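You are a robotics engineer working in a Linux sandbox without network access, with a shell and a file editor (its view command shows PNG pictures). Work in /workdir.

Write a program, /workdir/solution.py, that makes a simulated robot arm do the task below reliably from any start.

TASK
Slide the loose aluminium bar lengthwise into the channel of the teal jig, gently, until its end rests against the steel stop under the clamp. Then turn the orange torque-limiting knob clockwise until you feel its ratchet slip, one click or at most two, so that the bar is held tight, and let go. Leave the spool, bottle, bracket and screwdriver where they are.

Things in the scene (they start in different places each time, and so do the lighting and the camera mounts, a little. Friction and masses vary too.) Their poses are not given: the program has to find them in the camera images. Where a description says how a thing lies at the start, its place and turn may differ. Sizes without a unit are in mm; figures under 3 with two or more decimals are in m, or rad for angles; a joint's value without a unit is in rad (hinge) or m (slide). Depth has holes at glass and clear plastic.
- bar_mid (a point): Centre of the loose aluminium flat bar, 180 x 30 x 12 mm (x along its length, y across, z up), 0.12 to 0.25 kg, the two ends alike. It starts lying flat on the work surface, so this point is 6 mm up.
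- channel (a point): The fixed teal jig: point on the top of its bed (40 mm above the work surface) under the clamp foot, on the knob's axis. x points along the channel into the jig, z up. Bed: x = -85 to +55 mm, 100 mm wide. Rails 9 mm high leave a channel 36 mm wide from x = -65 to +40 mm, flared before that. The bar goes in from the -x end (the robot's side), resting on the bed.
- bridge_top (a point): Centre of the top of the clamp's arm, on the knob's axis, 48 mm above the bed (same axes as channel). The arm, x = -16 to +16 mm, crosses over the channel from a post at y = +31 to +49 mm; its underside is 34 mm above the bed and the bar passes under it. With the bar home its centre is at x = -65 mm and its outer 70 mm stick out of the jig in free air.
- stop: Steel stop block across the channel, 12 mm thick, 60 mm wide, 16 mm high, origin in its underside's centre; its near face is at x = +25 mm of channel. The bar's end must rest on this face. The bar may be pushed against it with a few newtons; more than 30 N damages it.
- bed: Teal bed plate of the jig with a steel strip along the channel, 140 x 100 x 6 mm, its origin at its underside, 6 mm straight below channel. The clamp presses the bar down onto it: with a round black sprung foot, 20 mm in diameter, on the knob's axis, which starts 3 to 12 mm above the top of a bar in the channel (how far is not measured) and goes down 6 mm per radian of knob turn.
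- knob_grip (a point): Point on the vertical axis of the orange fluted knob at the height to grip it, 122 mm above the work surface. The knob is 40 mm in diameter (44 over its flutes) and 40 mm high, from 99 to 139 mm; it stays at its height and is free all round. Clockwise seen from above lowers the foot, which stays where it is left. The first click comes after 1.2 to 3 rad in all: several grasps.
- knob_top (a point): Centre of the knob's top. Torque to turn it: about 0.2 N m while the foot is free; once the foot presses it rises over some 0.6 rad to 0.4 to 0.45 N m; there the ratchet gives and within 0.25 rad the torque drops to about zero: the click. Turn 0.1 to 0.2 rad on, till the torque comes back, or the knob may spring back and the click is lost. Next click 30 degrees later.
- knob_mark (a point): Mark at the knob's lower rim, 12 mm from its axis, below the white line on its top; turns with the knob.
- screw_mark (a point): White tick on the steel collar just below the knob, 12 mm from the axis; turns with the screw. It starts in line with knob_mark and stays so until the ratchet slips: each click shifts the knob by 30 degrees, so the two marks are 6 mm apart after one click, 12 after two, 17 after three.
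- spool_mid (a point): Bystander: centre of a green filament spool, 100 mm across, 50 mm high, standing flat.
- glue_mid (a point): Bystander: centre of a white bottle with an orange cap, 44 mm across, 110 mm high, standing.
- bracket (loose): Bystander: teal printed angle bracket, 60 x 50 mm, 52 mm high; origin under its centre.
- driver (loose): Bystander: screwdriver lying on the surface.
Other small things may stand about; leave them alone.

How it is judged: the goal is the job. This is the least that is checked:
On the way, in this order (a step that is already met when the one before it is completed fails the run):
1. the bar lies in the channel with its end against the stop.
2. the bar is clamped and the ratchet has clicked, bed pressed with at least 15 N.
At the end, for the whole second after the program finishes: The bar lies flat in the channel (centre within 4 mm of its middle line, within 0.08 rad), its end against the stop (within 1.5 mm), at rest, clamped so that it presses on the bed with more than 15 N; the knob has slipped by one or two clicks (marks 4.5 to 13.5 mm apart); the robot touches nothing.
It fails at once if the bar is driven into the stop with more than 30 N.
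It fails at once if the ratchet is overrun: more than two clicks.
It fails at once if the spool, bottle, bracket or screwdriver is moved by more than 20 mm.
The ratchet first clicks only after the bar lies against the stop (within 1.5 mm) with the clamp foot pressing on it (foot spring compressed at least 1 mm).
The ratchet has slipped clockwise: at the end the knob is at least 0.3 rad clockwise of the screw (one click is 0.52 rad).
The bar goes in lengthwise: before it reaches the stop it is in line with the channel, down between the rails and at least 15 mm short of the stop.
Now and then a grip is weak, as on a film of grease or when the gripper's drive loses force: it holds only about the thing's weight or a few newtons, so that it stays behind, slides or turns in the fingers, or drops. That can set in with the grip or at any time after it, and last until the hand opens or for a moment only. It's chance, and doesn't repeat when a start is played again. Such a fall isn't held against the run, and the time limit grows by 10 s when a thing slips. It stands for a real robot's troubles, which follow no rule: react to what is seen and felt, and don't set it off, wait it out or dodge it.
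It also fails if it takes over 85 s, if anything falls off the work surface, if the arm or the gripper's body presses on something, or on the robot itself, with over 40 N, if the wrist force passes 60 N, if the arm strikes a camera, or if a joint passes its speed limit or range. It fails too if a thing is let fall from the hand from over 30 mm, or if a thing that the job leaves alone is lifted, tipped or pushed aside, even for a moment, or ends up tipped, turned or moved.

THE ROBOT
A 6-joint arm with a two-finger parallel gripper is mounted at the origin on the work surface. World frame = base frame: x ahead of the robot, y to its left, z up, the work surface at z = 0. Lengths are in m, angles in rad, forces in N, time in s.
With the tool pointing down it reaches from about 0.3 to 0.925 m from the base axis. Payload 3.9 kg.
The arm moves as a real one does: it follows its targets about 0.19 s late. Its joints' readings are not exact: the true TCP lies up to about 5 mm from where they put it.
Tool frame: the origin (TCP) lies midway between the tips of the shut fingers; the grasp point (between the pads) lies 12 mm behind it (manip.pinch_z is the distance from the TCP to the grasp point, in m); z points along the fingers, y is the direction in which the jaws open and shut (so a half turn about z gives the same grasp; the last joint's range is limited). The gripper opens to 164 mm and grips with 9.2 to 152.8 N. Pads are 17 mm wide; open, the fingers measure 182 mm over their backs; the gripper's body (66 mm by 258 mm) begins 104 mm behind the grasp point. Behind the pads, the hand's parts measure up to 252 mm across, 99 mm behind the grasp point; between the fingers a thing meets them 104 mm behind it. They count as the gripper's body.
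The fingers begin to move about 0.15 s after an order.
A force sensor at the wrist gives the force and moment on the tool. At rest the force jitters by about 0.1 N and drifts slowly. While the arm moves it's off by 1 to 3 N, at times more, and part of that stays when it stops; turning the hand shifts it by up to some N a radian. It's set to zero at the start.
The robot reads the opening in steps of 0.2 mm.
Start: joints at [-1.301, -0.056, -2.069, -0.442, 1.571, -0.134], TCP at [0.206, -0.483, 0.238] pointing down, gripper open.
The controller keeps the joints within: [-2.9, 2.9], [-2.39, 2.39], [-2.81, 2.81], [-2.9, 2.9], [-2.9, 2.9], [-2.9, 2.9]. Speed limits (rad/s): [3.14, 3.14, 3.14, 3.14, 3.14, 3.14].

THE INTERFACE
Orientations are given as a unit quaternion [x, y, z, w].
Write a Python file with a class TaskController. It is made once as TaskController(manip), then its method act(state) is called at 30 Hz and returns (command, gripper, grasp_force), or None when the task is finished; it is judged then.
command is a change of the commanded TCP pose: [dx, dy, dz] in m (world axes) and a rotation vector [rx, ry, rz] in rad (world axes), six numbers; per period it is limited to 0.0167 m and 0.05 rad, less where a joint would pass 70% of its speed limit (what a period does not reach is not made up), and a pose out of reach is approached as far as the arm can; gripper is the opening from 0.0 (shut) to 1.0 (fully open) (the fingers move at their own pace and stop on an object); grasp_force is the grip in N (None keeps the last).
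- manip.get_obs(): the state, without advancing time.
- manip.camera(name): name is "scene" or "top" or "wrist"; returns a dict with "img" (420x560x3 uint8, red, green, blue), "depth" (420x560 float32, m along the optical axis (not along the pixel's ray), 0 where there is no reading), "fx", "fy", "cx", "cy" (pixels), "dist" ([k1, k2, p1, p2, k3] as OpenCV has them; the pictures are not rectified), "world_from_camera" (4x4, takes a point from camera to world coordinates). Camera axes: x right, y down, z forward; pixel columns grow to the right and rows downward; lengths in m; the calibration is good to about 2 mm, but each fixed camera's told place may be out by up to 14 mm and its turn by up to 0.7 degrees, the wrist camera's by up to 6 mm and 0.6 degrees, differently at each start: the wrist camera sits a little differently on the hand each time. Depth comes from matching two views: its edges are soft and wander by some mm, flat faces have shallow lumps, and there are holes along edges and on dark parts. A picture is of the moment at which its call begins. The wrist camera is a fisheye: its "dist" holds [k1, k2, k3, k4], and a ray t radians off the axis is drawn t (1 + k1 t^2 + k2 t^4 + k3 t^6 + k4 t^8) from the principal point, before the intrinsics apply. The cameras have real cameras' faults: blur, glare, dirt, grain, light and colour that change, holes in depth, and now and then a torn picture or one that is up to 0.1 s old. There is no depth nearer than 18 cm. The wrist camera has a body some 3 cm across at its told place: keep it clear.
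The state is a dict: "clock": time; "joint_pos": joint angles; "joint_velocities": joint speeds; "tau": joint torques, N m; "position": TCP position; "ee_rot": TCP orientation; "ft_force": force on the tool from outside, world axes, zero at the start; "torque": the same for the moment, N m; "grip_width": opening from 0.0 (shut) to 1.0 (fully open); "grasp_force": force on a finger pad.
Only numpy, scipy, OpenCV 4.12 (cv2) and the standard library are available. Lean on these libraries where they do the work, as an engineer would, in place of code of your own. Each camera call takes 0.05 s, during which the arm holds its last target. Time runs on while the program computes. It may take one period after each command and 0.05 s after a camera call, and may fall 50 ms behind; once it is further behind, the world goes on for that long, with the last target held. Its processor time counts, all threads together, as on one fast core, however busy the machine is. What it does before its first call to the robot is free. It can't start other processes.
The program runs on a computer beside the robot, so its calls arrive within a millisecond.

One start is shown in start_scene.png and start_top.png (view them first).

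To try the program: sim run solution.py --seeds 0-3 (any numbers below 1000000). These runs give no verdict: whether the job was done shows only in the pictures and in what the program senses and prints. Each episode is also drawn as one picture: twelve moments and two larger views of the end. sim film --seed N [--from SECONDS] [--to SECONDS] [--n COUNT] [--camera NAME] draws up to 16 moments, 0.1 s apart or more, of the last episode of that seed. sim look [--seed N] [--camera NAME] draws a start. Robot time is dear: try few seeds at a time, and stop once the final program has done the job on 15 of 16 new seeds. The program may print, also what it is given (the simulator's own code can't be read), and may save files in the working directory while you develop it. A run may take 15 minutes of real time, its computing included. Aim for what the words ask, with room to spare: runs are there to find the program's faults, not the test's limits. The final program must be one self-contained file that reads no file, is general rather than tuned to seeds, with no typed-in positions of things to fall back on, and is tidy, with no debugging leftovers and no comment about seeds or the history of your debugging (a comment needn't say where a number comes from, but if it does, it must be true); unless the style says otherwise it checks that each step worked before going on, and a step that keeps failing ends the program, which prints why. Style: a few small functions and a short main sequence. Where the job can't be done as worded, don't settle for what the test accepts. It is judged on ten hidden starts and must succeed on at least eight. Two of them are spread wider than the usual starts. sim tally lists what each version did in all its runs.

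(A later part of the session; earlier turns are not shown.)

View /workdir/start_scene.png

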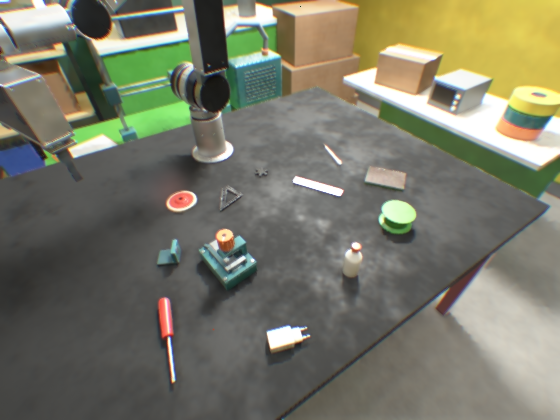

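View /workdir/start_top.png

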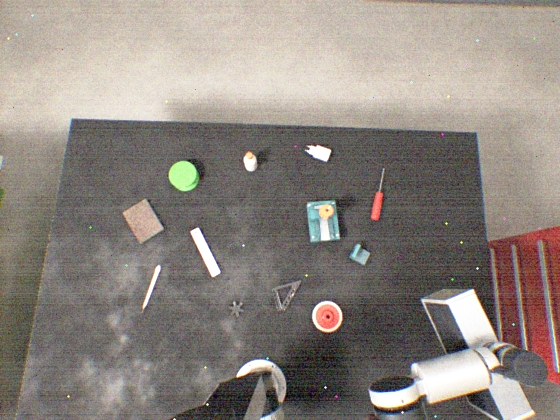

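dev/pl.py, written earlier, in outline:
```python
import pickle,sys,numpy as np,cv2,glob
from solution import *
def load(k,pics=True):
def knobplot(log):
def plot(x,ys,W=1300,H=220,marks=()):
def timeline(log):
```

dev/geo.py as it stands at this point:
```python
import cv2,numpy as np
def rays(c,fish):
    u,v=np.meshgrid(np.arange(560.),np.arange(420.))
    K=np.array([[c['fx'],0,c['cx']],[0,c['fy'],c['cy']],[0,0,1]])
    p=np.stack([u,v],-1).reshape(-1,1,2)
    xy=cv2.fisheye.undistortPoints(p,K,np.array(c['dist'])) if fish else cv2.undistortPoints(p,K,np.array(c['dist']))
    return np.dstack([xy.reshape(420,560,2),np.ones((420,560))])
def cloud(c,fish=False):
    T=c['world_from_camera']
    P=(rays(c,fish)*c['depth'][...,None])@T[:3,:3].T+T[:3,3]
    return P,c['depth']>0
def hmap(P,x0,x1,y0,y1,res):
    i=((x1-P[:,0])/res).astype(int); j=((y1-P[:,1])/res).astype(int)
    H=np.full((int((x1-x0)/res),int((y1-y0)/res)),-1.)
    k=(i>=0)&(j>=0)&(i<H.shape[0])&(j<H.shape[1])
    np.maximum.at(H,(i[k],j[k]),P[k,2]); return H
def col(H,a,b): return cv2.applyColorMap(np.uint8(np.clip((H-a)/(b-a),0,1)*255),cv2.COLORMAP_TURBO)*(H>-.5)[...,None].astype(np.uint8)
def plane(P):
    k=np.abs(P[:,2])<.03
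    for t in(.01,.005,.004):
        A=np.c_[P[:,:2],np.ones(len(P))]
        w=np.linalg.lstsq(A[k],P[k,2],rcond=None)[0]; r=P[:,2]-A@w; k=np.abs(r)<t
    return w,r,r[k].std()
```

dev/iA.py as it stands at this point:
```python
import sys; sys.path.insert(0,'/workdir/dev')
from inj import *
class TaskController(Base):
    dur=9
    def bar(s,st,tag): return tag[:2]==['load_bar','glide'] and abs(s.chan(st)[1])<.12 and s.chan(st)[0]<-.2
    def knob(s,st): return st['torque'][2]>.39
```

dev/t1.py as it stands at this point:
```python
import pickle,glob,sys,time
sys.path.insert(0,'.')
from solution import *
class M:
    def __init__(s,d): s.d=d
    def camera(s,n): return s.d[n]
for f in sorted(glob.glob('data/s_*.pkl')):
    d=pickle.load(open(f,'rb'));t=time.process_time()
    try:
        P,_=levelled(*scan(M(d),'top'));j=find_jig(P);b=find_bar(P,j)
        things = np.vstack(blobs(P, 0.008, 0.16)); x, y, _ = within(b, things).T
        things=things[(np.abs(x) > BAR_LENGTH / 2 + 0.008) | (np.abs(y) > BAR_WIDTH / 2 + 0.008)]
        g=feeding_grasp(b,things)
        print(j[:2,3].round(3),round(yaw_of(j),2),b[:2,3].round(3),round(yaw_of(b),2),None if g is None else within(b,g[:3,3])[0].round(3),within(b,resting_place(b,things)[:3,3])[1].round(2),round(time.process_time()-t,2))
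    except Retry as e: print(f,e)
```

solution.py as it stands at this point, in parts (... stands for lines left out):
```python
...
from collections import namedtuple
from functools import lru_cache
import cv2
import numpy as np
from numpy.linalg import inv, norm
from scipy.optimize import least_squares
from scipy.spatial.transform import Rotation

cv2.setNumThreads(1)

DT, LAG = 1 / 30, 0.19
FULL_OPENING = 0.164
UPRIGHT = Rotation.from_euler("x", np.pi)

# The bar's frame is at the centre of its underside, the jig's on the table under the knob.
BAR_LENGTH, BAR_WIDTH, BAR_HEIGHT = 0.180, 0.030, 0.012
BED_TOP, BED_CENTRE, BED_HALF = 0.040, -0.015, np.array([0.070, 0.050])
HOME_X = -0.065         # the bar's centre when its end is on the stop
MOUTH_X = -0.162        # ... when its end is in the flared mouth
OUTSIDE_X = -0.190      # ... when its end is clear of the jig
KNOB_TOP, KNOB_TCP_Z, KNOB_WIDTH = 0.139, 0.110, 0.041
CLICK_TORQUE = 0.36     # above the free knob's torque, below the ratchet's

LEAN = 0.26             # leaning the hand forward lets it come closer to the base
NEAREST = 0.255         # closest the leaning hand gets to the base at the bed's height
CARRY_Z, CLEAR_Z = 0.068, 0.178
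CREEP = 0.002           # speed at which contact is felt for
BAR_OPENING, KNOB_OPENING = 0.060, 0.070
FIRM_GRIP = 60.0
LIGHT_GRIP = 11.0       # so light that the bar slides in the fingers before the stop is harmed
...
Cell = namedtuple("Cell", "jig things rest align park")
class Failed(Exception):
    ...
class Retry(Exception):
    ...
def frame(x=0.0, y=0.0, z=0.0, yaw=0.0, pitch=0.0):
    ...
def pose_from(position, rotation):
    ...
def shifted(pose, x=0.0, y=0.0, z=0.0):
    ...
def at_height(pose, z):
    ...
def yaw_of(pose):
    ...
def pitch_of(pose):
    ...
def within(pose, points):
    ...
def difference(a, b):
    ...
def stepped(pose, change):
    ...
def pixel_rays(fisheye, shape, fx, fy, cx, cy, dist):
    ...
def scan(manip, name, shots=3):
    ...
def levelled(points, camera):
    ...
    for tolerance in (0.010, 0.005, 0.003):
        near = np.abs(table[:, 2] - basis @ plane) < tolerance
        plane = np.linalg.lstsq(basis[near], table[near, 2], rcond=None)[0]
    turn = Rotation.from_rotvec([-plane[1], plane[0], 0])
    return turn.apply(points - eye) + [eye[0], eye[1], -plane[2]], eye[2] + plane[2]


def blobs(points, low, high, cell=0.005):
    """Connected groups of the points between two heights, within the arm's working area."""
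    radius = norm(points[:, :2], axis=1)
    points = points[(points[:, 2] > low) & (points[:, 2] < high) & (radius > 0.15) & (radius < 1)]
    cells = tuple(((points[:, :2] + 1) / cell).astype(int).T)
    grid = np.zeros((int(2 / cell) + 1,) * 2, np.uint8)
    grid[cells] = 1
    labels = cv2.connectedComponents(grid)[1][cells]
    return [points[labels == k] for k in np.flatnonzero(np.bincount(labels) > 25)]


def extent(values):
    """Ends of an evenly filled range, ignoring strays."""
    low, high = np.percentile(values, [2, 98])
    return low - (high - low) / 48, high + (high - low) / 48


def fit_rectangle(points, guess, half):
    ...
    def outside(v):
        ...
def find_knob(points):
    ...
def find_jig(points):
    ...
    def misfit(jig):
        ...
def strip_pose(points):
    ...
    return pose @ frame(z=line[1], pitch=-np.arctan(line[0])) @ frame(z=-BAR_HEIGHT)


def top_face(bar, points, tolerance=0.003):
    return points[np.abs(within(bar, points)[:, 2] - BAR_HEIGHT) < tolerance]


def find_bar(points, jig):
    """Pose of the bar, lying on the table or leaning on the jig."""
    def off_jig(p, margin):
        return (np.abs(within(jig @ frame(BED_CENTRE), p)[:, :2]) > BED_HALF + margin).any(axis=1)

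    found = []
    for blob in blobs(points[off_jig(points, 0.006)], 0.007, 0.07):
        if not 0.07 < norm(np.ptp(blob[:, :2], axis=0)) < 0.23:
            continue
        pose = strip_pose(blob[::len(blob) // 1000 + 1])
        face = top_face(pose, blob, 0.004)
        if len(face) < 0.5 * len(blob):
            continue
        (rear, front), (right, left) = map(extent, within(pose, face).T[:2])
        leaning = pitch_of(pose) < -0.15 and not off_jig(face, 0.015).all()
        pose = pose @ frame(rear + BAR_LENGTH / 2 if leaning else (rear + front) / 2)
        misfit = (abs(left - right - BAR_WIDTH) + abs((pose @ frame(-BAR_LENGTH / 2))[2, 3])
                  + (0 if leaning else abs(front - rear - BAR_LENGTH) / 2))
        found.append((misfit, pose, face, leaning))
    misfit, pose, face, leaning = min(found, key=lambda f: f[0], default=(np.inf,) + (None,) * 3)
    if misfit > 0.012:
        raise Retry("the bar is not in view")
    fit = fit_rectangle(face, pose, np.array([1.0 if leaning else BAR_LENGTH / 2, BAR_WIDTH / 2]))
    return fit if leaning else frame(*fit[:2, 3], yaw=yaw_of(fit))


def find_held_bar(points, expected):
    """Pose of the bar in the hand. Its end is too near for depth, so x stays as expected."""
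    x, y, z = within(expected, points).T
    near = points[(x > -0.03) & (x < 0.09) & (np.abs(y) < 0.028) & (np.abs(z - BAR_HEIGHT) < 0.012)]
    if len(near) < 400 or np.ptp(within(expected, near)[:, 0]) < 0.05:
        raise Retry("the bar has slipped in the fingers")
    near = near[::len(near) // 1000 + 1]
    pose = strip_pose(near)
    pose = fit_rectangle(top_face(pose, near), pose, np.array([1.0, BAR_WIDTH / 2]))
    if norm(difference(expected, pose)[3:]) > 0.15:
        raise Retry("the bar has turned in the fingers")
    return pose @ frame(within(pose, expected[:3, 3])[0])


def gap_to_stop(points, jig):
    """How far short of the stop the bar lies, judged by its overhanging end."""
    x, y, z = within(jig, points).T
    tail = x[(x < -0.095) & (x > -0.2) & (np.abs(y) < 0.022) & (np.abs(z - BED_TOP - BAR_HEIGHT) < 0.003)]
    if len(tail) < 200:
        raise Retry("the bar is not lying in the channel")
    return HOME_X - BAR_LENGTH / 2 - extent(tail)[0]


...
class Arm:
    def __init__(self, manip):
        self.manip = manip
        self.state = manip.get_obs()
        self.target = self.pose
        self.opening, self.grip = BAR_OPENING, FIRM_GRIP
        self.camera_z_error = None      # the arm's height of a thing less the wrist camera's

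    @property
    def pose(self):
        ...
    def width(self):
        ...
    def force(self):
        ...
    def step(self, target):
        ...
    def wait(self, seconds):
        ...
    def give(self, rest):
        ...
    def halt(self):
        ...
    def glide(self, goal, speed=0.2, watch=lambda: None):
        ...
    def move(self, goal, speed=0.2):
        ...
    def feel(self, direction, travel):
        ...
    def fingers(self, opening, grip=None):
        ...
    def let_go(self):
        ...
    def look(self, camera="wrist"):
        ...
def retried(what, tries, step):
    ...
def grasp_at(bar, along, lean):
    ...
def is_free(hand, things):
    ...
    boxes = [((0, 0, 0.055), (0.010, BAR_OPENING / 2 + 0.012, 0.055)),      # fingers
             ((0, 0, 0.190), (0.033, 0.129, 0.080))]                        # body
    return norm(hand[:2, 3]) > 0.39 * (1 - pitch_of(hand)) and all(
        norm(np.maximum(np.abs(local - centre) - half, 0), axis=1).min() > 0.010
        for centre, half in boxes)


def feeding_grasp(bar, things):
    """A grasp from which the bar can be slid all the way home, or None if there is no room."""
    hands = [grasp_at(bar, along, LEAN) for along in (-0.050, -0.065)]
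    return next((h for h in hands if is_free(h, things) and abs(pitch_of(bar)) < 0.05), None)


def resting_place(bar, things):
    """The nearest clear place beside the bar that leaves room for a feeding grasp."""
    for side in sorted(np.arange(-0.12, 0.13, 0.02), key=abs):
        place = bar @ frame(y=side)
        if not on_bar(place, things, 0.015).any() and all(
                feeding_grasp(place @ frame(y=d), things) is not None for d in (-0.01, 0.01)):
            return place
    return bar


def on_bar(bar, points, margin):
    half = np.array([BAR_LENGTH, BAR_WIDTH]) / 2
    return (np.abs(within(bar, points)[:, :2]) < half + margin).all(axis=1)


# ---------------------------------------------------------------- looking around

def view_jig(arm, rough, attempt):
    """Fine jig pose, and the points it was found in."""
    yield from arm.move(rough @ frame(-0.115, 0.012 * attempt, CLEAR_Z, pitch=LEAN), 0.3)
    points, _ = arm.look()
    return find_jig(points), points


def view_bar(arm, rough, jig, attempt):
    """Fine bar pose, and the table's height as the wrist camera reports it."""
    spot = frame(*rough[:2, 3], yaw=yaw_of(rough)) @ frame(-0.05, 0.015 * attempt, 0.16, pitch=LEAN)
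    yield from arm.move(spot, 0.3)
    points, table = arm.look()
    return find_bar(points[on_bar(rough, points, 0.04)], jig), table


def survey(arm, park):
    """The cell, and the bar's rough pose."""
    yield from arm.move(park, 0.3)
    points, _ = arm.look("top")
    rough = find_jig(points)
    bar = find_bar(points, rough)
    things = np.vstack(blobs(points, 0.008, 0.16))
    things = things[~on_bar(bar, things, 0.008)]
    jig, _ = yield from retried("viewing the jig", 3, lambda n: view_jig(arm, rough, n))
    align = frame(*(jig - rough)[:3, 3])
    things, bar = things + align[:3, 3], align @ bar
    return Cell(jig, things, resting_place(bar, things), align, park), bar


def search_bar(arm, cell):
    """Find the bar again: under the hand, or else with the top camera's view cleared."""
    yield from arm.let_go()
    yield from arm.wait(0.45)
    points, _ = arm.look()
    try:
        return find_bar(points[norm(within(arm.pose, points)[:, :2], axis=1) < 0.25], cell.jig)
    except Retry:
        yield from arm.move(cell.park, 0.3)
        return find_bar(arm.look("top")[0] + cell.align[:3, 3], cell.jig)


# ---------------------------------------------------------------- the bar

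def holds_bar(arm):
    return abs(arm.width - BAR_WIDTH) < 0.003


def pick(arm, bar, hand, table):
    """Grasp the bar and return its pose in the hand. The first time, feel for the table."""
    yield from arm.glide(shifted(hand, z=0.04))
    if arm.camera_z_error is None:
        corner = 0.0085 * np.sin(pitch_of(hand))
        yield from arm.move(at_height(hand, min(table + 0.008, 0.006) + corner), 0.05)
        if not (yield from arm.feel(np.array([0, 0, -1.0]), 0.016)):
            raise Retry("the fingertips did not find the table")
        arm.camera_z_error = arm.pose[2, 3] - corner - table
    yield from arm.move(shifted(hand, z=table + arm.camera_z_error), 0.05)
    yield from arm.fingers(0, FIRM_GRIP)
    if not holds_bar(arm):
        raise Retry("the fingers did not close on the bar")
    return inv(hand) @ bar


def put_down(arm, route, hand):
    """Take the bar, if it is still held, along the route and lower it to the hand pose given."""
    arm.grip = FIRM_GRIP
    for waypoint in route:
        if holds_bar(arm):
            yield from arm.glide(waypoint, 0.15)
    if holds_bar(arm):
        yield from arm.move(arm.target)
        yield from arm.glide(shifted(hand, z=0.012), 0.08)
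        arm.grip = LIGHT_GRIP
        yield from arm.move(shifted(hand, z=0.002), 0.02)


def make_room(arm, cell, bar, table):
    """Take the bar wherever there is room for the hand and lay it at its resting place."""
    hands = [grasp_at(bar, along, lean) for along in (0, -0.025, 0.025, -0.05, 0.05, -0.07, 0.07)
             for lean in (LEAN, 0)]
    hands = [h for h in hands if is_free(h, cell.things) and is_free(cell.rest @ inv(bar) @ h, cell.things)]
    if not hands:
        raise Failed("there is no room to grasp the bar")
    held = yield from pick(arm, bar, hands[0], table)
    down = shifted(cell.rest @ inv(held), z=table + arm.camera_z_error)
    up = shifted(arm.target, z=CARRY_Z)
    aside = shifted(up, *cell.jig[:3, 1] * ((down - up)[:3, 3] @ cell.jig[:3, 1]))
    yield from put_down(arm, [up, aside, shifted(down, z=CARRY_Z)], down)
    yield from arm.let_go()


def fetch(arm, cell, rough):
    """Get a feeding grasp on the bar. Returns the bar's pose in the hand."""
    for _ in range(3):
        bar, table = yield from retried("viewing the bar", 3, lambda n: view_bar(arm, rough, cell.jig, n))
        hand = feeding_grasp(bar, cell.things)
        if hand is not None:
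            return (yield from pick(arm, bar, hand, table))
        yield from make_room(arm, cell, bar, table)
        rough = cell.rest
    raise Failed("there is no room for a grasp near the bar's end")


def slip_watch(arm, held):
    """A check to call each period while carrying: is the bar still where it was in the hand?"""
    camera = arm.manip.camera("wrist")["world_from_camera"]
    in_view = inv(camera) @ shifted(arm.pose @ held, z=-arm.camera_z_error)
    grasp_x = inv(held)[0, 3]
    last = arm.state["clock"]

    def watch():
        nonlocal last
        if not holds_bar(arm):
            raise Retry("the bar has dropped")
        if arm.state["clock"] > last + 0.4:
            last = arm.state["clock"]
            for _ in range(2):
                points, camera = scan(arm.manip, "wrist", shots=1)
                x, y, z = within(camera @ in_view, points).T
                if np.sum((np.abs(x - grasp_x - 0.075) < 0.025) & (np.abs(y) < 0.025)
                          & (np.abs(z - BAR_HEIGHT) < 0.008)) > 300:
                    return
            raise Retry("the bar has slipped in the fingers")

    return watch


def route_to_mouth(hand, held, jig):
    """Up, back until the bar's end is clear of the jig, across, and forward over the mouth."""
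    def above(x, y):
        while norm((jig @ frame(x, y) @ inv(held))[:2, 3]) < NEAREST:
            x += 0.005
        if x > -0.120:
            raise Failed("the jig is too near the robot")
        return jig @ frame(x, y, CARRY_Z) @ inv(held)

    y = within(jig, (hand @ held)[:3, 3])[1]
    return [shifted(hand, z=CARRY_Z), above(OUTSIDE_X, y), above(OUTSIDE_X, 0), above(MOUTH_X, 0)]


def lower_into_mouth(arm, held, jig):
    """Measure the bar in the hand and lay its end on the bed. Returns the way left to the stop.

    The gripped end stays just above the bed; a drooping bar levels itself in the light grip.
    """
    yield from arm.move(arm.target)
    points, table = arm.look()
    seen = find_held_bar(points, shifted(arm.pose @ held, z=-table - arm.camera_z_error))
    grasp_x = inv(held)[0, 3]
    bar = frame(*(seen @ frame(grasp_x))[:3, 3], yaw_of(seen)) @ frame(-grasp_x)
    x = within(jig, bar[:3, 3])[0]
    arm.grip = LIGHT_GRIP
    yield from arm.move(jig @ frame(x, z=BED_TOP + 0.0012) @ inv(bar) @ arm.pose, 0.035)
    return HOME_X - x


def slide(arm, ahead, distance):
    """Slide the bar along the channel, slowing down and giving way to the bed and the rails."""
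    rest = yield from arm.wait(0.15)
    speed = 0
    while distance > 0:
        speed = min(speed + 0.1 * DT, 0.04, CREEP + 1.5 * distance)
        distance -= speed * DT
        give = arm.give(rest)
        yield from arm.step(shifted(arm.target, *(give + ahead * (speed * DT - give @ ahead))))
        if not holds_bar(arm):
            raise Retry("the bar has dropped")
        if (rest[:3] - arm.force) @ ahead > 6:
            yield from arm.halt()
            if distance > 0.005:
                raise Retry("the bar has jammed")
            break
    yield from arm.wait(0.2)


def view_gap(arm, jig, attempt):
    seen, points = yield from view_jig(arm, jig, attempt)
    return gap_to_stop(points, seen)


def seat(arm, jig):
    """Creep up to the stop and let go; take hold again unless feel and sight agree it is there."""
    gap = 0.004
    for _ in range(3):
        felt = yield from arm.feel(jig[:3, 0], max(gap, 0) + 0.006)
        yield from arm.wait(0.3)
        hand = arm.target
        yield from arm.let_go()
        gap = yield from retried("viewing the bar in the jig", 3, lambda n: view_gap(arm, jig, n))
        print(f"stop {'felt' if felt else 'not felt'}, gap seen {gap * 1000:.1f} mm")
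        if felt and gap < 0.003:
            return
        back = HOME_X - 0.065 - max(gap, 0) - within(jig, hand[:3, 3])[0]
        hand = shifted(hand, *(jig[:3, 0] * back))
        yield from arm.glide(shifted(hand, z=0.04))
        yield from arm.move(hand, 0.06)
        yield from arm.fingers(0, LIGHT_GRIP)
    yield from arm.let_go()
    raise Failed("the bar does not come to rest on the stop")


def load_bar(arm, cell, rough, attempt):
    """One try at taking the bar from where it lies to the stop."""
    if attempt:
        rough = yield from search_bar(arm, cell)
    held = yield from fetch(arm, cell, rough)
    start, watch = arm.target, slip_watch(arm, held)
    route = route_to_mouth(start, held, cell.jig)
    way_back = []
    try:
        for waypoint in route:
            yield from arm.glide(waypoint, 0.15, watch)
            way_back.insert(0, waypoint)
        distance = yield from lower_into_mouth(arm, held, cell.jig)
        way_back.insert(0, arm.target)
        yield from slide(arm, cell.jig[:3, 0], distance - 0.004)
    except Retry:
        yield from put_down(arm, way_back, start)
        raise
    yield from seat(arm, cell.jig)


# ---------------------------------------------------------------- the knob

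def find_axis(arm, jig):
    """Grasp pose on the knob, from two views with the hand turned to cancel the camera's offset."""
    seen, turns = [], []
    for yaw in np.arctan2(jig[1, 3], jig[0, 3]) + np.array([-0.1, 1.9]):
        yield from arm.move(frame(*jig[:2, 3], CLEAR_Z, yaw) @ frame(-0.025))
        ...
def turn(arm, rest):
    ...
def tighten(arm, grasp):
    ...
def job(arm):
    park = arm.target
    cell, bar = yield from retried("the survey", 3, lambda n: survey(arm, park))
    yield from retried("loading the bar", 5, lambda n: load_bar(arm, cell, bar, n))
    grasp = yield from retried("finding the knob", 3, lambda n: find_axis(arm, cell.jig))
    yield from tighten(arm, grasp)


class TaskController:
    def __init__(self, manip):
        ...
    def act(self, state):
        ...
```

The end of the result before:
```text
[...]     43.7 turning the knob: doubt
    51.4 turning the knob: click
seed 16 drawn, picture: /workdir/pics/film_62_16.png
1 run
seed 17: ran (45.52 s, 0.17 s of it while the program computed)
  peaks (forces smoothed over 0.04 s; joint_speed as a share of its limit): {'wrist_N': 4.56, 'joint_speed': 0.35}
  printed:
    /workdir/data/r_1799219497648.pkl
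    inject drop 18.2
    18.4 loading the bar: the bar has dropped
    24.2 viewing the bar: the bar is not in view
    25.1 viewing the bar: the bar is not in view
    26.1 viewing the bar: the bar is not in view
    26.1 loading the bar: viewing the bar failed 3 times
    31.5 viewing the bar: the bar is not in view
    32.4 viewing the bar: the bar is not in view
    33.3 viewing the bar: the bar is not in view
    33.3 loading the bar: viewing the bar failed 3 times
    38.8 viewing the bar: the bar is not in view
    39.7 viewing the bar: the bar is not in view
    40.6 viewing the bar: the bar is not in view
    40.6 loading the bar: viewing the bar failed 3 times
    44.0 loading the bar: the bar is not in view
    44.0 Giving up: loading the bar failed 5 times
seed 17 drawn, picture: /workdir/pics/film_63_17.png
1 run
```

```bash
cd /workdir/dev; cat > t6.py <<'E'
from pl import *
from geo import col,hmap
class M:
    def __init__(s,p): s.p=list(p)
    def camera(s,n): return s.p.pop(0)[2]
ims=[]
for k in sys.argv[1:]:
    log,pics=load(k);j=find_jig(levelled(*scan(M(pics[3:]),'wrist'))[0])
    t=[l['clock'] for l in log if 'search_bar' in l['tag']][0]
    i=[n for n,p in enumerate(pics) if p[1]['clock']>t+.5][0]
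    P=within(j,levelled(*scan(M(pics[i:]),'wrist'))[0]);x,y,z=P.T
    print(k,np.array([np.median(np.r_[z[(abs(x-d)<.003)&(abs(y)<.01)],0])*1e3 for d in np.arange(-.25,-.01,.015)]))
    ims.append(np.vstack([cv2.resize(pics[i][2]['img'][80:250,200:360,::-1],(480,510)),cv2.resize(col(hmap(P,-.28,.06,-.16,.16,.002),0,.08),(480,510),interpolation=0)]))
cv2.imwrite('../pics/p.png',np.hstack(ims))
E
python3 t6.py 497648 497594 497558
```

View /workdir/pics/p.png

```text
497648 [ 8.07  5.37 14.81 18.56 22.39 27.   31.14 35.53 39.75 43.84 48.03 52.34 56.37 52.02 40.71 40.08]
497594 [-0.03  2.62  3.05  8.57 44.73 47.72 48.21 48.93 49.87 50.94 51.26 52.21 52.89 53.41 54.35 54.66]
497558 [ 0.   -0.68 -0.17  0.17  4.    0.   52.11 52.12 52.01 51.66 52.02 51.92 51.89 51.87 52.01 64.56]
```

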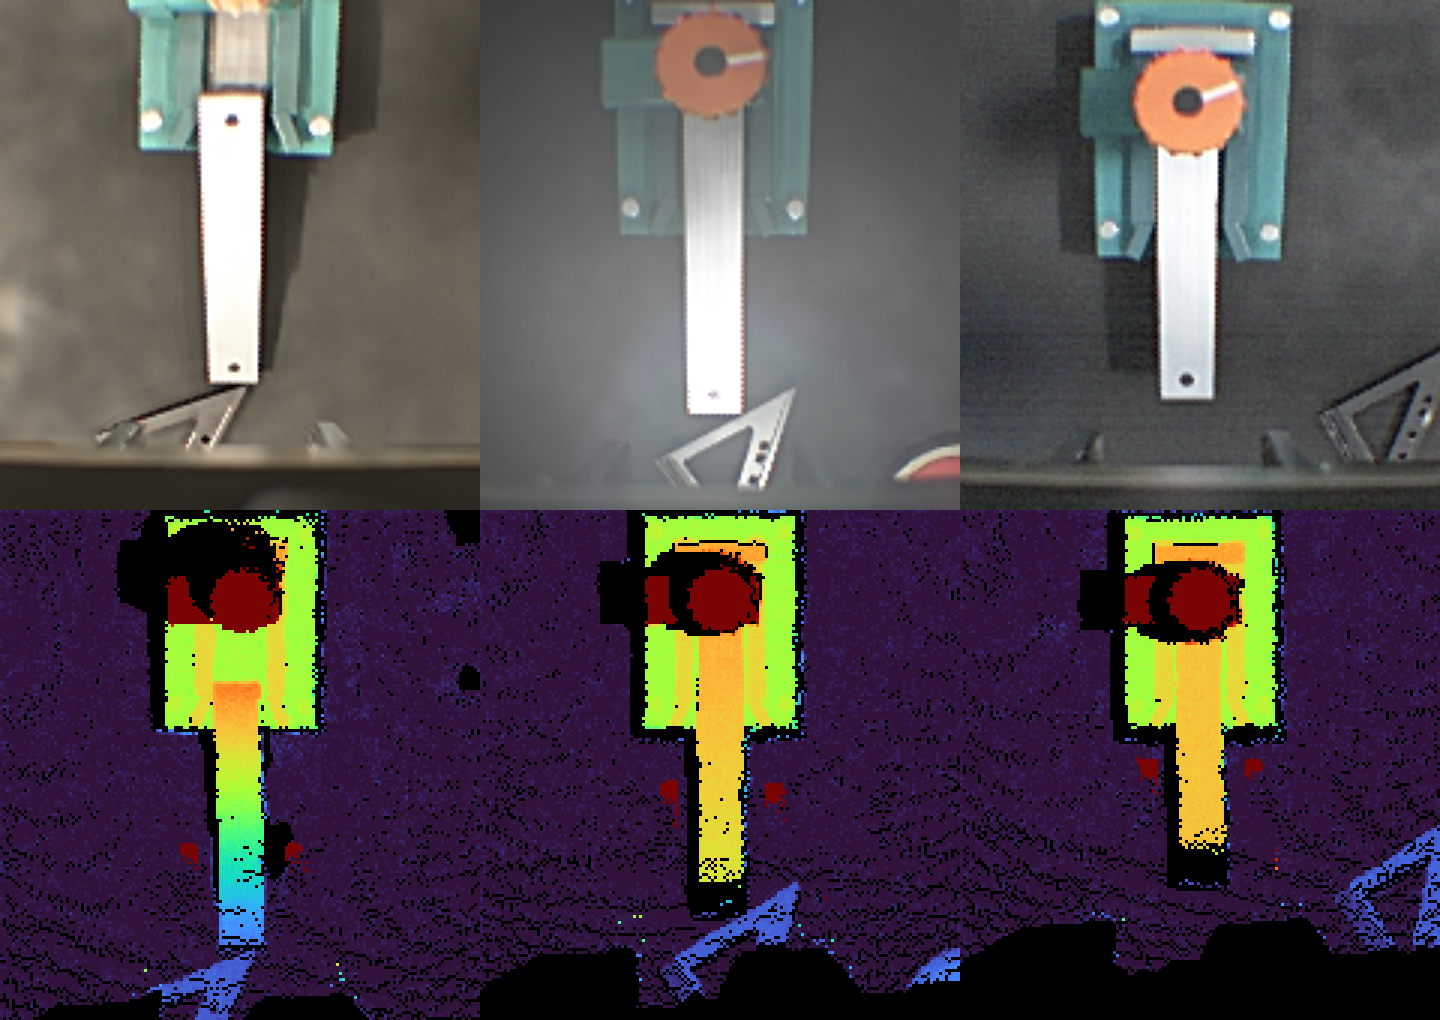

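```bash
cd /workdir; python3 - <<'E'
s=open('solution.py').read()
def rep(a,b):
    global s
    assert s.count(a)==1,a
    s=s.replace(a,b)
def cut(a,b,new):
    global s
    i=s.index(a);j=s.index(b,i);s=s[:i]+new+s[j:]
cut("def blobs(","def extent(",'''def cells(points):
    """Each point's square in a 5 mm grid round the robot."""
    return tuple(np.clip(points[:, :2] / 0.005 + GRID / 2, 0, GRID - 1).astype(int).T)


def blobs(points, low, high):
    """Connected groups of the points between two heights, within the arm's working area."""
    radius = norm(points[:, :2], axis=1)
    points = points[(points[:, 2] > low) & (points[:, 2] < high) & (radius > 0.15) & (radius < 1)]
    grid = np.zeros((GRID, GRID), np.uint8)
    grid[cells(points)] = 1
    labels = cv2.connectedComponents(grid)[1][cells(points)]
    return [points[labels == k] for k in np.flatnonzero(np.bincount(labels) > 25)]


def without(things, points):
    """The points that stand higher than the known things."""
    heights = np.zeros((GRID, GRID))
    np.maximum.at(heights, cells(things), things[:, 2])
    return points[points[:, 2] > cv2.dilate(heights, None)[cells(points)] + 0.004]


''')
rep("UPRIGHT = Rot","GRID = 400\nUPRIGHT = Rot")
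cut("def find_bar(","def find_held_bar(",'''def find_bar(points):
    """Pose of the bar lying on the table, or partly on some flat thing."""
    found = []
    for blob in blobs(points, 0.007, 0.045):
        if not 0.15 < norm(np.ptp(blob[:, :2], axis=0)) < 0.25:
            continue
        pose = strip_pose(blob[::len(blob) // 1000 + 1])
        face = top_face(pose, blob, 0.004)
        if len(face) > 0.5 * len(blob):
            (rear, front), (right, left) = map(extent, within(pose, face).T[:2])
            lowest = min((pose @ frame(x))[2, 3] for x in (rear, front))
            misfit = abs(left - right - BAR_WIDTH) + abs(front - rear - BAR_LENGTH) / 2 + abs(lowest) / 2
            if misfit < 0.012:
                found.append((misfit, pose, face))
    if not found:
        raise Retry("the bar is not in view")
    _, pose, face = min(found, key=lambda f: f[0])
    bar = fit_rectangle(face, pose, BAR_HALF)
    on_table = abs(pitch_of(bar)) < 0.025 and bar[2, 3] < 0.004
    return frame(*bar[:2, 3], yaw=yaw_of(bar)) if on_table else bar


''')
cut("def gap_to_stop(","# ------",'''def find_tail(points, jig):
    """Pose of a bar that sticks out of the channel, level or tipped over the bed's edge, or None."""
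    x, y, z = within(jig, points).T
    out, drop = BED_EDGE - x, BED_TOP + BAR_HEIGHT - z
    near = (out > 0.02) & (out < 0.06) & (np.abs(y) < 0.010) & (z > 0.02) & (z < 0.06)
    if near.sum() < 30:
        return None
    slope = np.median(drop[near] / out[near])
    tail = (out > 0.008) & (out * slope < BED_TOP + 0.002) & (out < BAR_LENGTH) & (np.abs(y) < 0.025)
    tail &= np.abs(drop - slope * out) < 0.003
    if tail.sum() < near.sum():
        return None
    rear = extent(out[tail])[1]
    end = frame(BED_EDGE - rear, np.mean(extent(y[tail])), BED_TOP - slope * rear, pitch=-np.arctan(slope))
    return jig @ end @ frame(BAR_LENGTH / 2)


''')
rep("BED_TOP, BED_CENTRE, BED_HALF = 0.040, -0.015, np.array([0.070, 0.050])","BAR_HALF = np.array([BAR_LENGTH, BAR_WIDTH]) / 2\nBED_TOP, BED_CENTRE, BED_EDGE, BED_HALF = 0.040, -0.015, -0.085, np.array([0.070, 0.050])")
rep('''    half = np.array([BAR_LENGTH, BAR_WIDTH]) / 2
    return (np.abs(within(bar, points)[:, :2]) < half + margin)''','''    return (np.abs(within(bar, points)[:, :2]) < BAR_HALF + margin)''')
rep('''        self.camera_z_error = None      # the arm's height of a thing less the wrist camera's
''','''        self.camera_z_error = None      # the arm's height of a thing less the wrist camera's
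        self.camera_y_error = 0.0       # the same along the jaws
''')
cut("def feeding_grasp(","def resting_place(",'''def feeding_grasp(bar, things):
    """A grasp from which the bar can be slid all the way home, or None if there is no room."""
    hands = [grasp_at(bar, along, LEAN) for along in (-0.050, -0.065, -0.042)]
    return next((hand for hand in hands if is_free(hand, things)), None)


''')
cut("def view_jig(","def survey(",'''def view_jig(arm, rough, attempt):
    yield from arm.move(rough @ frame(-0.115, 0.012 * attempt, CLEAR_Z, pitch=LEAN), 0.3)
    return find_jig(arm.look()[0])


def view_bar(arm, cell, rough, attempt):
    """Fine bar pose, and the table's height as the wrist camera reports it."""
    spot = frame(*rough[:2, 3], yaw=yaw_of(rough)) @ frame(-0.05, 0.015 * attempt, CLEAR_Z, pitch=LEAN)
    yield from arm.move(spot, 0.3)
    points, table = arm.look()
    return locate_bar(points[on_bar(rough, points, 0.04)], cell), table


def locate_bar(points, cell):
    bar = find_tail(points, cell.jig)
    return find_bar(without(cell.things, points)) if bar is None else bar


def in_channel(bar, jig):
    x, y, _ = within(jig, (bar @ frame(BAR_LENGTH / 2))[:3, 3])
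    return BED_EDGE - 0.005 < x < 0.035 and abs(y) < 0.02


''')
rep("bar = find_bar(points, rough)","bar = find_bar(points)")
rep("jig, _ = yield from retried(\"viewing the jig\"","jig = yield from retried(\"viewing the jig\"")
cut("def search_bar(","# ---------------------------------------------------------------- the knob",'''def search_bar(arm, cell):
    """Let go and find the bar again: under the hand, or else with the top camera's view cleared."""
    yield from arm.let_go()
    yield from arm.wait(0.5)
    points, _ = arm.look()
    try:
        return locate_bar(points[norm(within(arm.pose, points)[:, :2], axis=1) < 0.25], cell)
    except Retry:
        yield from arm.move(cell.park, 0.3)
        return locate_bar(arm.look("top")[0] + cell.align[:3, 3], cell)


# ---------------------------------------------------------------- the bar

def holds_bar(arm):
    return abs(arm.width - BAR_WIDTH) < 0.003


def pick(arm, bar, hand, table, grip=FIRM_GRIP):
    """Grasp the bar and return its pose in the hand. The first time, feel for the table."""
    hand = hand @ frame(y=arm.camera_y_error)
    yield from arm.glide(shifted(hand, z=0.04))
    if arm.camera_z_error is None:
        corner = 0.0085 * np.sin(pitch_of(hand))
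        yield from arm.move(at_height(hand, min(table + 0.008, 0.006) + corner), 0.05)
        if not (yield from arm.feel(np.array([0, 0, -1.0]), 0.016)):
            raise Retry("the fingertips did not find the table")
        arm.camera_z_error = arm.pose[2, 3] - corner - table
    yield from arm.move(shifted(hand, z=table + arm.camera_z_error), 0.05)
    yield from arm.fingers(0, grip)
    if not holds_bar(arm):
        raise Retry("the fingers did not close on the bar")
    return inv(hand) @ bar


def put_down(arm, route, hand):
    """Take the bar, if it is still held, along the route and lower it to the hand pose given."""
    for waypoint in route:
        if holds_bar(arm):
            yield from arm.glide(waypoint, 0.15)
    if holds_bar(arm):
        yield from arm.move(arm.target)
        yield from arm.glide(shifted(hand, z=0.012), 0.08)
        arm.grip = LIGHT_GRIP
        yield from arm.move(shifted(hand, z=0.002), 0.02)


def make_room(arm, cell, bar, table):
    """Take the bar wherever there is room for the hand and lay it at its resting place."""
    hands = [grasp_at(bar, along, lean) for along in (0, -0.025, 0.025, -0.05, 0.05, -0.07, 0.07)
             for lean in (LEAN, 0)]
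    hands = [h for h in hands if is_free(h, cell.things) and is_free(cell.rest @ inv(bar) @ h, cell.things)]
    if not hands:
        raise Failed("there is no room to grasp the bar")
    held = yield from pick(arm, bar, hands[0], table)
    down = shifted(cell.rest @ inv(held), z=table + arm.camera_z_error)
    up, across = shifted(arm.target, z=CARRY_Z), cell.jig[:3, 1]
    aside = shifted(up, *across * ((down - up)[:3, 3] @ across))
    yield from put_down(arm, [up, aside, shifted(down, z=CARRY_Z)], down)


def slip_watch(arm, held):
    """A check to call each period while carrying: is the bar still where it was in the hand?"""
    camera = arm.manip.camera("wrist")["world_from_camera"]
    in_view = inv(camera) @ shifted(arm.pose @ held, z=-arm.camera_z_error)
    grasp_x = inv(held)[0, 3]
    last = arm.state["clock"]

    def watch():
        nonlocal last
        if not holds_bar(arm):
            raise Retry("the bar has dropped")
        if arm.state["clock"] > last + 0.4:
            last = arm.state["clock"]
            for _ in range(2):
                points, camera = scan(arm.manip, "wrist", shots=1)
                x, y, z = within(camera @ in_view, points).T
                if np.sum((np.abs(x - grasp_x - 0.075) < 0.025) & (np.abs(y) < 0.025)
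                          & (np.abs(z - BAR_HEIGHT) < 0.008)) > 300:
                    return
            raise Retry("the bar has slipped in the fingers")

    return watch


def reachable(jig, held, x, y):
    """Hand pose that carries the bar at (x, y) of the jig, or as far back as the arm can fold."""
    while norm((jig @ frame(x, y) @ inv(held))[:2, 3]) < NEAREST:
        x += 0.005
    if x > -0.120:
        raise Retry("the jig is too near the robot")
    return jig @ frame(x, y, CARRY_Z) @ inv(held)


def measure_grasp(arm, held):
    """The bar's pose in the hand as the wrist camera sees it."""
    yield from arm.move(arm.target)
    points, table = arm.look()
    seen = find_held_bar(points, shifted(arm.pose @ held, z=-table - arm.camera_z_error))
    arm.camera_y_error = within(seen, arm.pose[:3, 3])[1]
    return inv(arm.pose) @ seen


def carry(arm, jig, held):
    """Take the bar up, back, across and over the mouth; if it slips, lay it back where it was."""
    start, watch, way_back = arm.target, slip_watch(arm, held), []
    side = within(jig, (start @ held)[:3, 3])[1]
    try:
        for waypoint in (shifted(start, z=CARRY_Z), reachable(jig, held, OUTSIDE_X, side),
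                         reachable(jig, held, OUTSIDE_X, 0)):
            yield from arm.glide(waypoint, 0.15, watch)
            way_back.insert(0, waypoint)
        measured = yield from measure_grasp(arm, held)
        yield from arm.glide(reachable(jig, held, MOUTH_X, 0), 0.1)
    except Retry:
        yield from put_down(arm, way_back, start)
        raise
    return measured


def lay_on_bed(arm, jig, held):
    """Line the bar up with its end on the bed; it levels itself in the light grip. Returns its x."""
    bar, grasp_x = arm.target @ held, inv(held)[0, 3]
    level = frame(*(bar @ frame(grasp_x))[:3, 3], yaw_of(bar)) @ frame(-grasp_x)
    x = within(jig, level[:3, 3])[0]
    arm.grip = LIGHT_GRIP
    yield from arm.move(jig @ frame(x, z=BED_TOP + 0.0012) @ inv(level) @ arm.target, 0.035)
    return x


def slide(arm, ahead, distance):
    """Slide the bar along the channel, slowing down and giving way to the bed and the rails."""
    rest = yield from arm.wait(0.15)
    speed = 0
    while distance > 0:
        speed = min(speed + 0.1 * DT, 0.04, CREEP + 1.5 * distance)
        distance -= speed * DT
        give = arm.give(rest)
        yield from arm.step(shifted(arm.target, *(give + ahead * (speed * DT - give @ ahead))))
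        if not holds_bar(arm):
            raise Retry("the bar has dropped")
        if (rest[:3] - arm.force) @ ahead > 5:
            yield from arm.halt()
            raise Retry("the bar met something before the stop was due")
    yield from arm.wait(0.2)


def advance_bar(arm, cell, rough):
    """Take the bar from where it lies towards the stop. Returns whether the stop was felt."""
    bar, table = yield from retried("viewing the bar", 3, lambda n: view_bar(arm, cell, rough, n))
    hand = feeding_grasp(bar, cell.things)
    if hand is not None and in_channel(bar, cell.jig):
        held = yield from pick(arm, bar, hand, table, LIGHT_GRIP)
        held, margin = inv(arm.target) @ hand @ frame(y=arm.camera_y_error) @ held, 0.007
    elif hand is not None and abs(pitch_of(bar)) < 0.025:
        held = yield from pick(arm, bar, hand, table)
        held, margin = (yield from carry(arm, cell.jig, held)), 0.004
    else:
        yield from make_room(arm, cell, bar, table)
        return False
    x = yield from lay_on_bed(arm, cell.jig, held)
    yield from slide(arm, cell.jig[:3, 0], HOME_X - x - margin)
    felt = yield from arm.feel(cell.jig[:3, 0], margin + 0.005)
    yield from arm.wait(0.3)
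    return felt


def load_bar(arm, cell, bar):
    """Work on the bar until feel and sight agree that it is against the stop."""
    for _ in range(6):
        try:
            felt = yield from advance_bar(arm, cell, bar)
        except Retry as trouble:
            print(f"loading the bar: {trouble}")
            felt = False
        bar = yield from retried("searching for the bar", 2, lambda n: search_bar(arm, cell))
        x, y, z = within(cell.jig, bar[:3, 3])
        if felt and x > HOME_X - 0.003 and abs(y) < 0.004 and abs(z - BED_TOP) < 0.003:
            print(f"the bar is on the stop, seen {(x - HOME_X) * 1000:+.1f} mm along, {y * 1000:+.1f} across")
            return
    raise Failed("the bar does not come to rest on the stop")


''')
rep('''    yield from retried("loading the bar", 5, lambda n: load_bar(arm, cell, bar, n))
''','''    yield from load_bar(arm, cell, bar)
''')
rep("held, margin = inv(arm.target) @ hand @ frame(y=arm.camera_y_error) @ held, 0.007","held, margin = inv(arm.target) @ bar, 0.007")
rep("        held = yield from pick(arm, bar, hand, table, LIGHT_GRIP)","        yield from pick(arm, bar, hand, table, LIGHT_GRIP)")
open('solution.py','w').write(s)
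E
sed -i "s/tag\[:2\]==\['load_bar','glide'\]/'carry' in tag/" dev/iA.py
sed -i 's/b=find_bar(P,j)/b=find_bar(P)/' dev/t1.py; python3 dev/t1.py | awk '{print $(NF-2),$(NF-1)}' | sort | uniq -c
for x in A:28 B:17 C:18 D:19; do sim run dev/i${x%:*}.py --seeds ${x#*:} & done; wait
```

```text
     39 -0.05 0.0
      1 -0.065 0.0
seed 19: ran (50.18 s, 0.05 s of it while the program computed)
  peaks (forces smoothed over 0.04 s; joint_speed as a share of its limit): {'wrist_N': 11.77, 'joint_speed': 0.41}
  printed:
    /workdir/data/r_1799219665989.pkl
    inject drop 18.35
    18.6 loading the bar: the bar has dropped
    31.9 the bar is on the stop, seen +1.3 mm along, -0.5 across
    inject knob slip 39.2667
    40.4 turning the knob: slip
    47.4 turning the knob: click
seed 19 drawn, picture: /workdir/pics/film_66_19.png
1 run
seed 17: ran (52.72 s, 0.05 s of it while the program computed)
  peaks (forces smoothed over 0.04 s; joint_speed as a share of its limit): {'wrist_N': 11.78, 'joint_speed': 0.4}
  printed:
    /workdir/data/r_1799219665966.pkl
    inject drop 18.2333
    18.4 loading the bar: the bar has dropped
    34.1 the bar is on the stop, seen +2.1 mm along, -1.0 across
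    inject knob slip 43.7167
    44.6 turning the knob: doubt
    50.0 turning the knob: click
seed 17 drawn, picture: /workdir/pics/film_67_17.png
1 run
seed 28: ran (55.34 s, 0.07 s of it while the program computed)
  peaks (forces smoothed over 0.04 s; joint_speed as a share of its limit): {'wrist_N': 21.03, 'joint_speed': 0.41}
  printed:
    /workdir/data/r_1799219666086.pkl
    inject drop 14.075
    14.3 loading the bar: the bar has dropped
    31.0 the bar is on the stop, seen +0.1 mm along, -1.1 across
    inject knob slip 42.975
    44.8 turning the knob: doubt
    52.6 turning the knob: click
seed 28 drawn, picture: /workdir/pics/film_64_28.png
1 run
seed 18: ran (63.32 s)
  peaks (forces smoothed over 0.04 s; joint_speed as a share of its limit): {'wrist_N': 11.29, 'joint_speed': 0.4}
  printed:
    /workdir/data/r_1799219665996.pkl
    inject drop 18.8333
    19.0 loading the bar: the bar has dropped
    42.3 the bar is on the stop, seen +1.1 mm along, +0.2 across
    inject knob slip 53.0167
    54.5 turning the knob: doubt
    60.6 turning the knob: click
seed 18 drawn, picture: /workdir/pics/film_65_18.png
1 run
```

```bash
cd /workdir/dev; python3 pl.py 665996 | cut -c1-140 | sed -n '14,52p'; python3 - <<'E'
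from pl import *
l,_=load('666086',False)
for x in l:
    if norm(x['ft_force'])>14: print(round(x['clock'],2),x['tag'],x['ft_force'],x['grip_width']*164)
cv2.imwrite('../pics/p.png',np.vstack([plot([x['clock'] for x in s],{'mz':[x['torque'][2] for x in s]},H=200) for k in('665989','665966','666086','665996') for s in [[x for x in load(k,False)[0] if 'tighten' in x['tag']]]]))
E
```

View /workdir/pics/p.png

```text
19.03 load_bar/search_bar/let_go/fingers [408.72 -88.86  48.44] [ 0.1   0.04 -0.15] w33.1 g0 q3 -2.36
19.73 load_bar/search_bar/let_go [415.23 -90.58  48.43] [ 0.05 -0.62  0.14] w60.0 g0 q3 -2.34
20.37 load_bar/search_bar [416.74 -91.15 150.61] [ 0.44 -0.49  1.89] w60.0 g0 q3 -2.18
20.87 load_bar/advance_bar/view_bar/move [415.07 -90.52 177.94] [-0.01 -0.28 -0.08] w60.0 g0 q3 -2.13
21.78 load_bar/advance_bar/pick [409.22 -88.8  178.54] [ 0.24 -0.46  0.02] w60.0 g0 q3 -2.14
22.40 load_bar/advance_bar/pick/move [410.84 -89.52 113.57] [-0.11  1.58 -1.07] w60.0 g0 q3 -2.26
23.60 load_bar/advance_bar/pick/fingers [410.42 -89.37  43.79] [-0.22 -0.29  0.19] w60.0 g0 q3 -2.36
24.10 load_bar/advance_bar/lay_on_bed/move [410.37 -89.31  43.67] [-0.16 -0.28  0.21] w29.8 g11 q3 -2.36
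24.87 load_bar/advance_bar/slide [410.22 -89.19  47.28] [ 0.16 -0.41 -0.75] w29.8 g8 q3 -2.35
27.23 load_bar/advance_bar/feel [432.08 -95.05  47.48] [-0.45 -0.09  0.32] w29.8 g8 q3 -2.29
33.37 load_bar/advance_bar [443.4  -98.05  47.47] [-0.84 -0.34 -0.07] w29.8 g8 q3 -2.26
33.67 load_bar/search_bar/let_go/fingers [443.72 -98.13  47.47] [-0.83 -0.12 -0.16] w29.8 g8 q3 -2.26
34.27 load_bar/search_bar/let_go [443.86 -98.16  47.54] [-0.18 -0.38  0.15] w60.0 g0 q3 -2.26
34.90 load_bar/search_bar [445.2  -98.66 150.45] [ 1.14 -1.44  2.14] w60.0 g0 q3 -2.11
35.40 load_bar/advance_bar/view_bar/move [443.58 -98.06 177.92] [ 0.26 -0.58  0.14] w60.0 g0 q3 -2.06
36.32 load_bar/advance_bar/pick [440.54 -96.64 178.54] [ 0.07 -0.42  0.12] w60.0 g0 q3 -2.07
36.93 load_bar/advance_bar/pick/move [441.65 -97.05 115.5 ] [ 0.19 -1.13 -1.99] w60.0 g0 q3 -2.18
38.13 load_bar/advance_bar/pick/fingers [441.08 -97.42  46.53] [-0.21 -0.25  0.07] w60.0 g0 q3 -2.27
38.63 load_bar/advance_bar/lay_on_bed/move [441.01 -97.41  46.4 ] [-0.31 -0.26  0.22] w29.8 g11 q3 -2.27
39.40 load_bar/advance_bar/slide [440.56 -97.31  47.12] [ 0.07 -0.45 -0.92] w29.8 g11 q3 -2.27
39.73 load_bar/advance_bar/feel [440.9  -97.43  47.39] [-0.1  -0.21 -1.05] w29.8 g11 q3 -2.27
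40.27 load_bar/advance_bar [441.04 -97.5   47.54] [-3.54  0.41 -1.1 ] w29.8 g11 q3 -2.27
40.57 load_bar/search_bar/let_go/fingers [441.02 -97.52  47.45] [-3.27  0.4  -1.27] w29.8 g11 q3 -2.27
41.17 load_bar/search_bar/let_go [442.15 -97.94  47.95] [-0.01 -0.39 -0.17] w60.0 g0 q3 -2.27
41.80 load_bar/search_bar [443.45 -98.42 150.84] [ 0.52 -0.71  1.78] w60.0 g0 q3 -2.12
42.30 find_axis/move [441.26 -97.61 178.  ] [-0.04 -0.52  0.02] w60.0 g0 q3 -2.07
46.47 tighten/fingers [ 552.86 -150.88  178.41] [ 0.43 -0.04 -0.06] w60.0 g0 q3 -2.06
47.12 tighten [ 552.89 -150.99  178.47] [ 0.52 -0.17  0.07] w70.1 g0 q3 -2.06
47.42 tighten/move [ 552.93 -140.48  178.33] [-0.37 -1.56  0.47] w70.1 g0 q3 -2.07
48.72 tighten [ 552.7  -126.26  110.73] [ 0.28 -0.6   0.15] w70.1 g0 q3 -2.17
48.92 tighten/fingers [ 552.65 -126.24  110.56] [ 0.44 -0.48  0.09] w70.1 g0 q3 -2.17
49.42 tighten/turn [ 552.56 -126.23  110.45] [-2.28 -0.86  3.11] w39.9 g11 q3 -2.17
54.18 tighten [ 552.08 -126.15  110.94] [-0.16 -0.37 -0.35] w42.5 g0 q3 -2.17
54.48 tighten/fingers [ 552.17 -125.77  110.99] [-1.04  1.96  0.83] w39.4 g60 q3 -2.17
55.08 tighten/move [ 552.01 -126.32  111.03] [ 0.15 -0.43  0.13] w69.9 g0 q3 -2.17
57.88 tighten [ 552.58 -126.23  110.53] [ 0.32 -0.64  0.12] w70.1 g0 q3 -2.17
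58.08 tighten/fingers [ 552.59 -126.25  110.48] [ 0.41 -0.53  0.11] w70.1 g0 q3 -2.17
58.58 tighten/turn [ 552.55 -126.27  110.45] [-1.83 -0.36  2.29] w39.9 g11 q3 -2.17
60.32 tighten [ 552.25 -126.22  110.55] [ 5.29 -2.3  -7.71] w39.4 g60 q3 -2.17
44.71 ['tighten', 'wait'] [ 22.5    2.47 -11.45] 39.63349993904669
44.74 ['tighten', 'wait'] [ 14.34  -2.6  -15.4 ] 39.40958186029501
44.77 ['tighten', 'wait'] [ 14.31  -2.74 -15.12] 39.40958186029501
44.81 ['tighten', 'fingers', 'wait'] [ 14.39  -2.81 -15.24] 39.40958186029501
44.84 ['tighten', 'fingers', 'wait'] [ 14.25  -2.82 -15.06] 39.40958186029501
44.88 ['tighten', 'fingers', 'wait'] [ 14.47  -2.89 -15.07] 39.40958186029501
44.91 ['tighten', 'fingers', 'wait'] [ 14.41  -2.86 -15.02] 39.40958186029501
44.94 ['tighten', 'fingers', 'wait'] [ 14.4   -2.84 -15.07] 39.40958186029501
44.98 ['tighten', 'fingers', 'wait'] [ 11.39  -1.16 -10.82] 40.08133609655004
```

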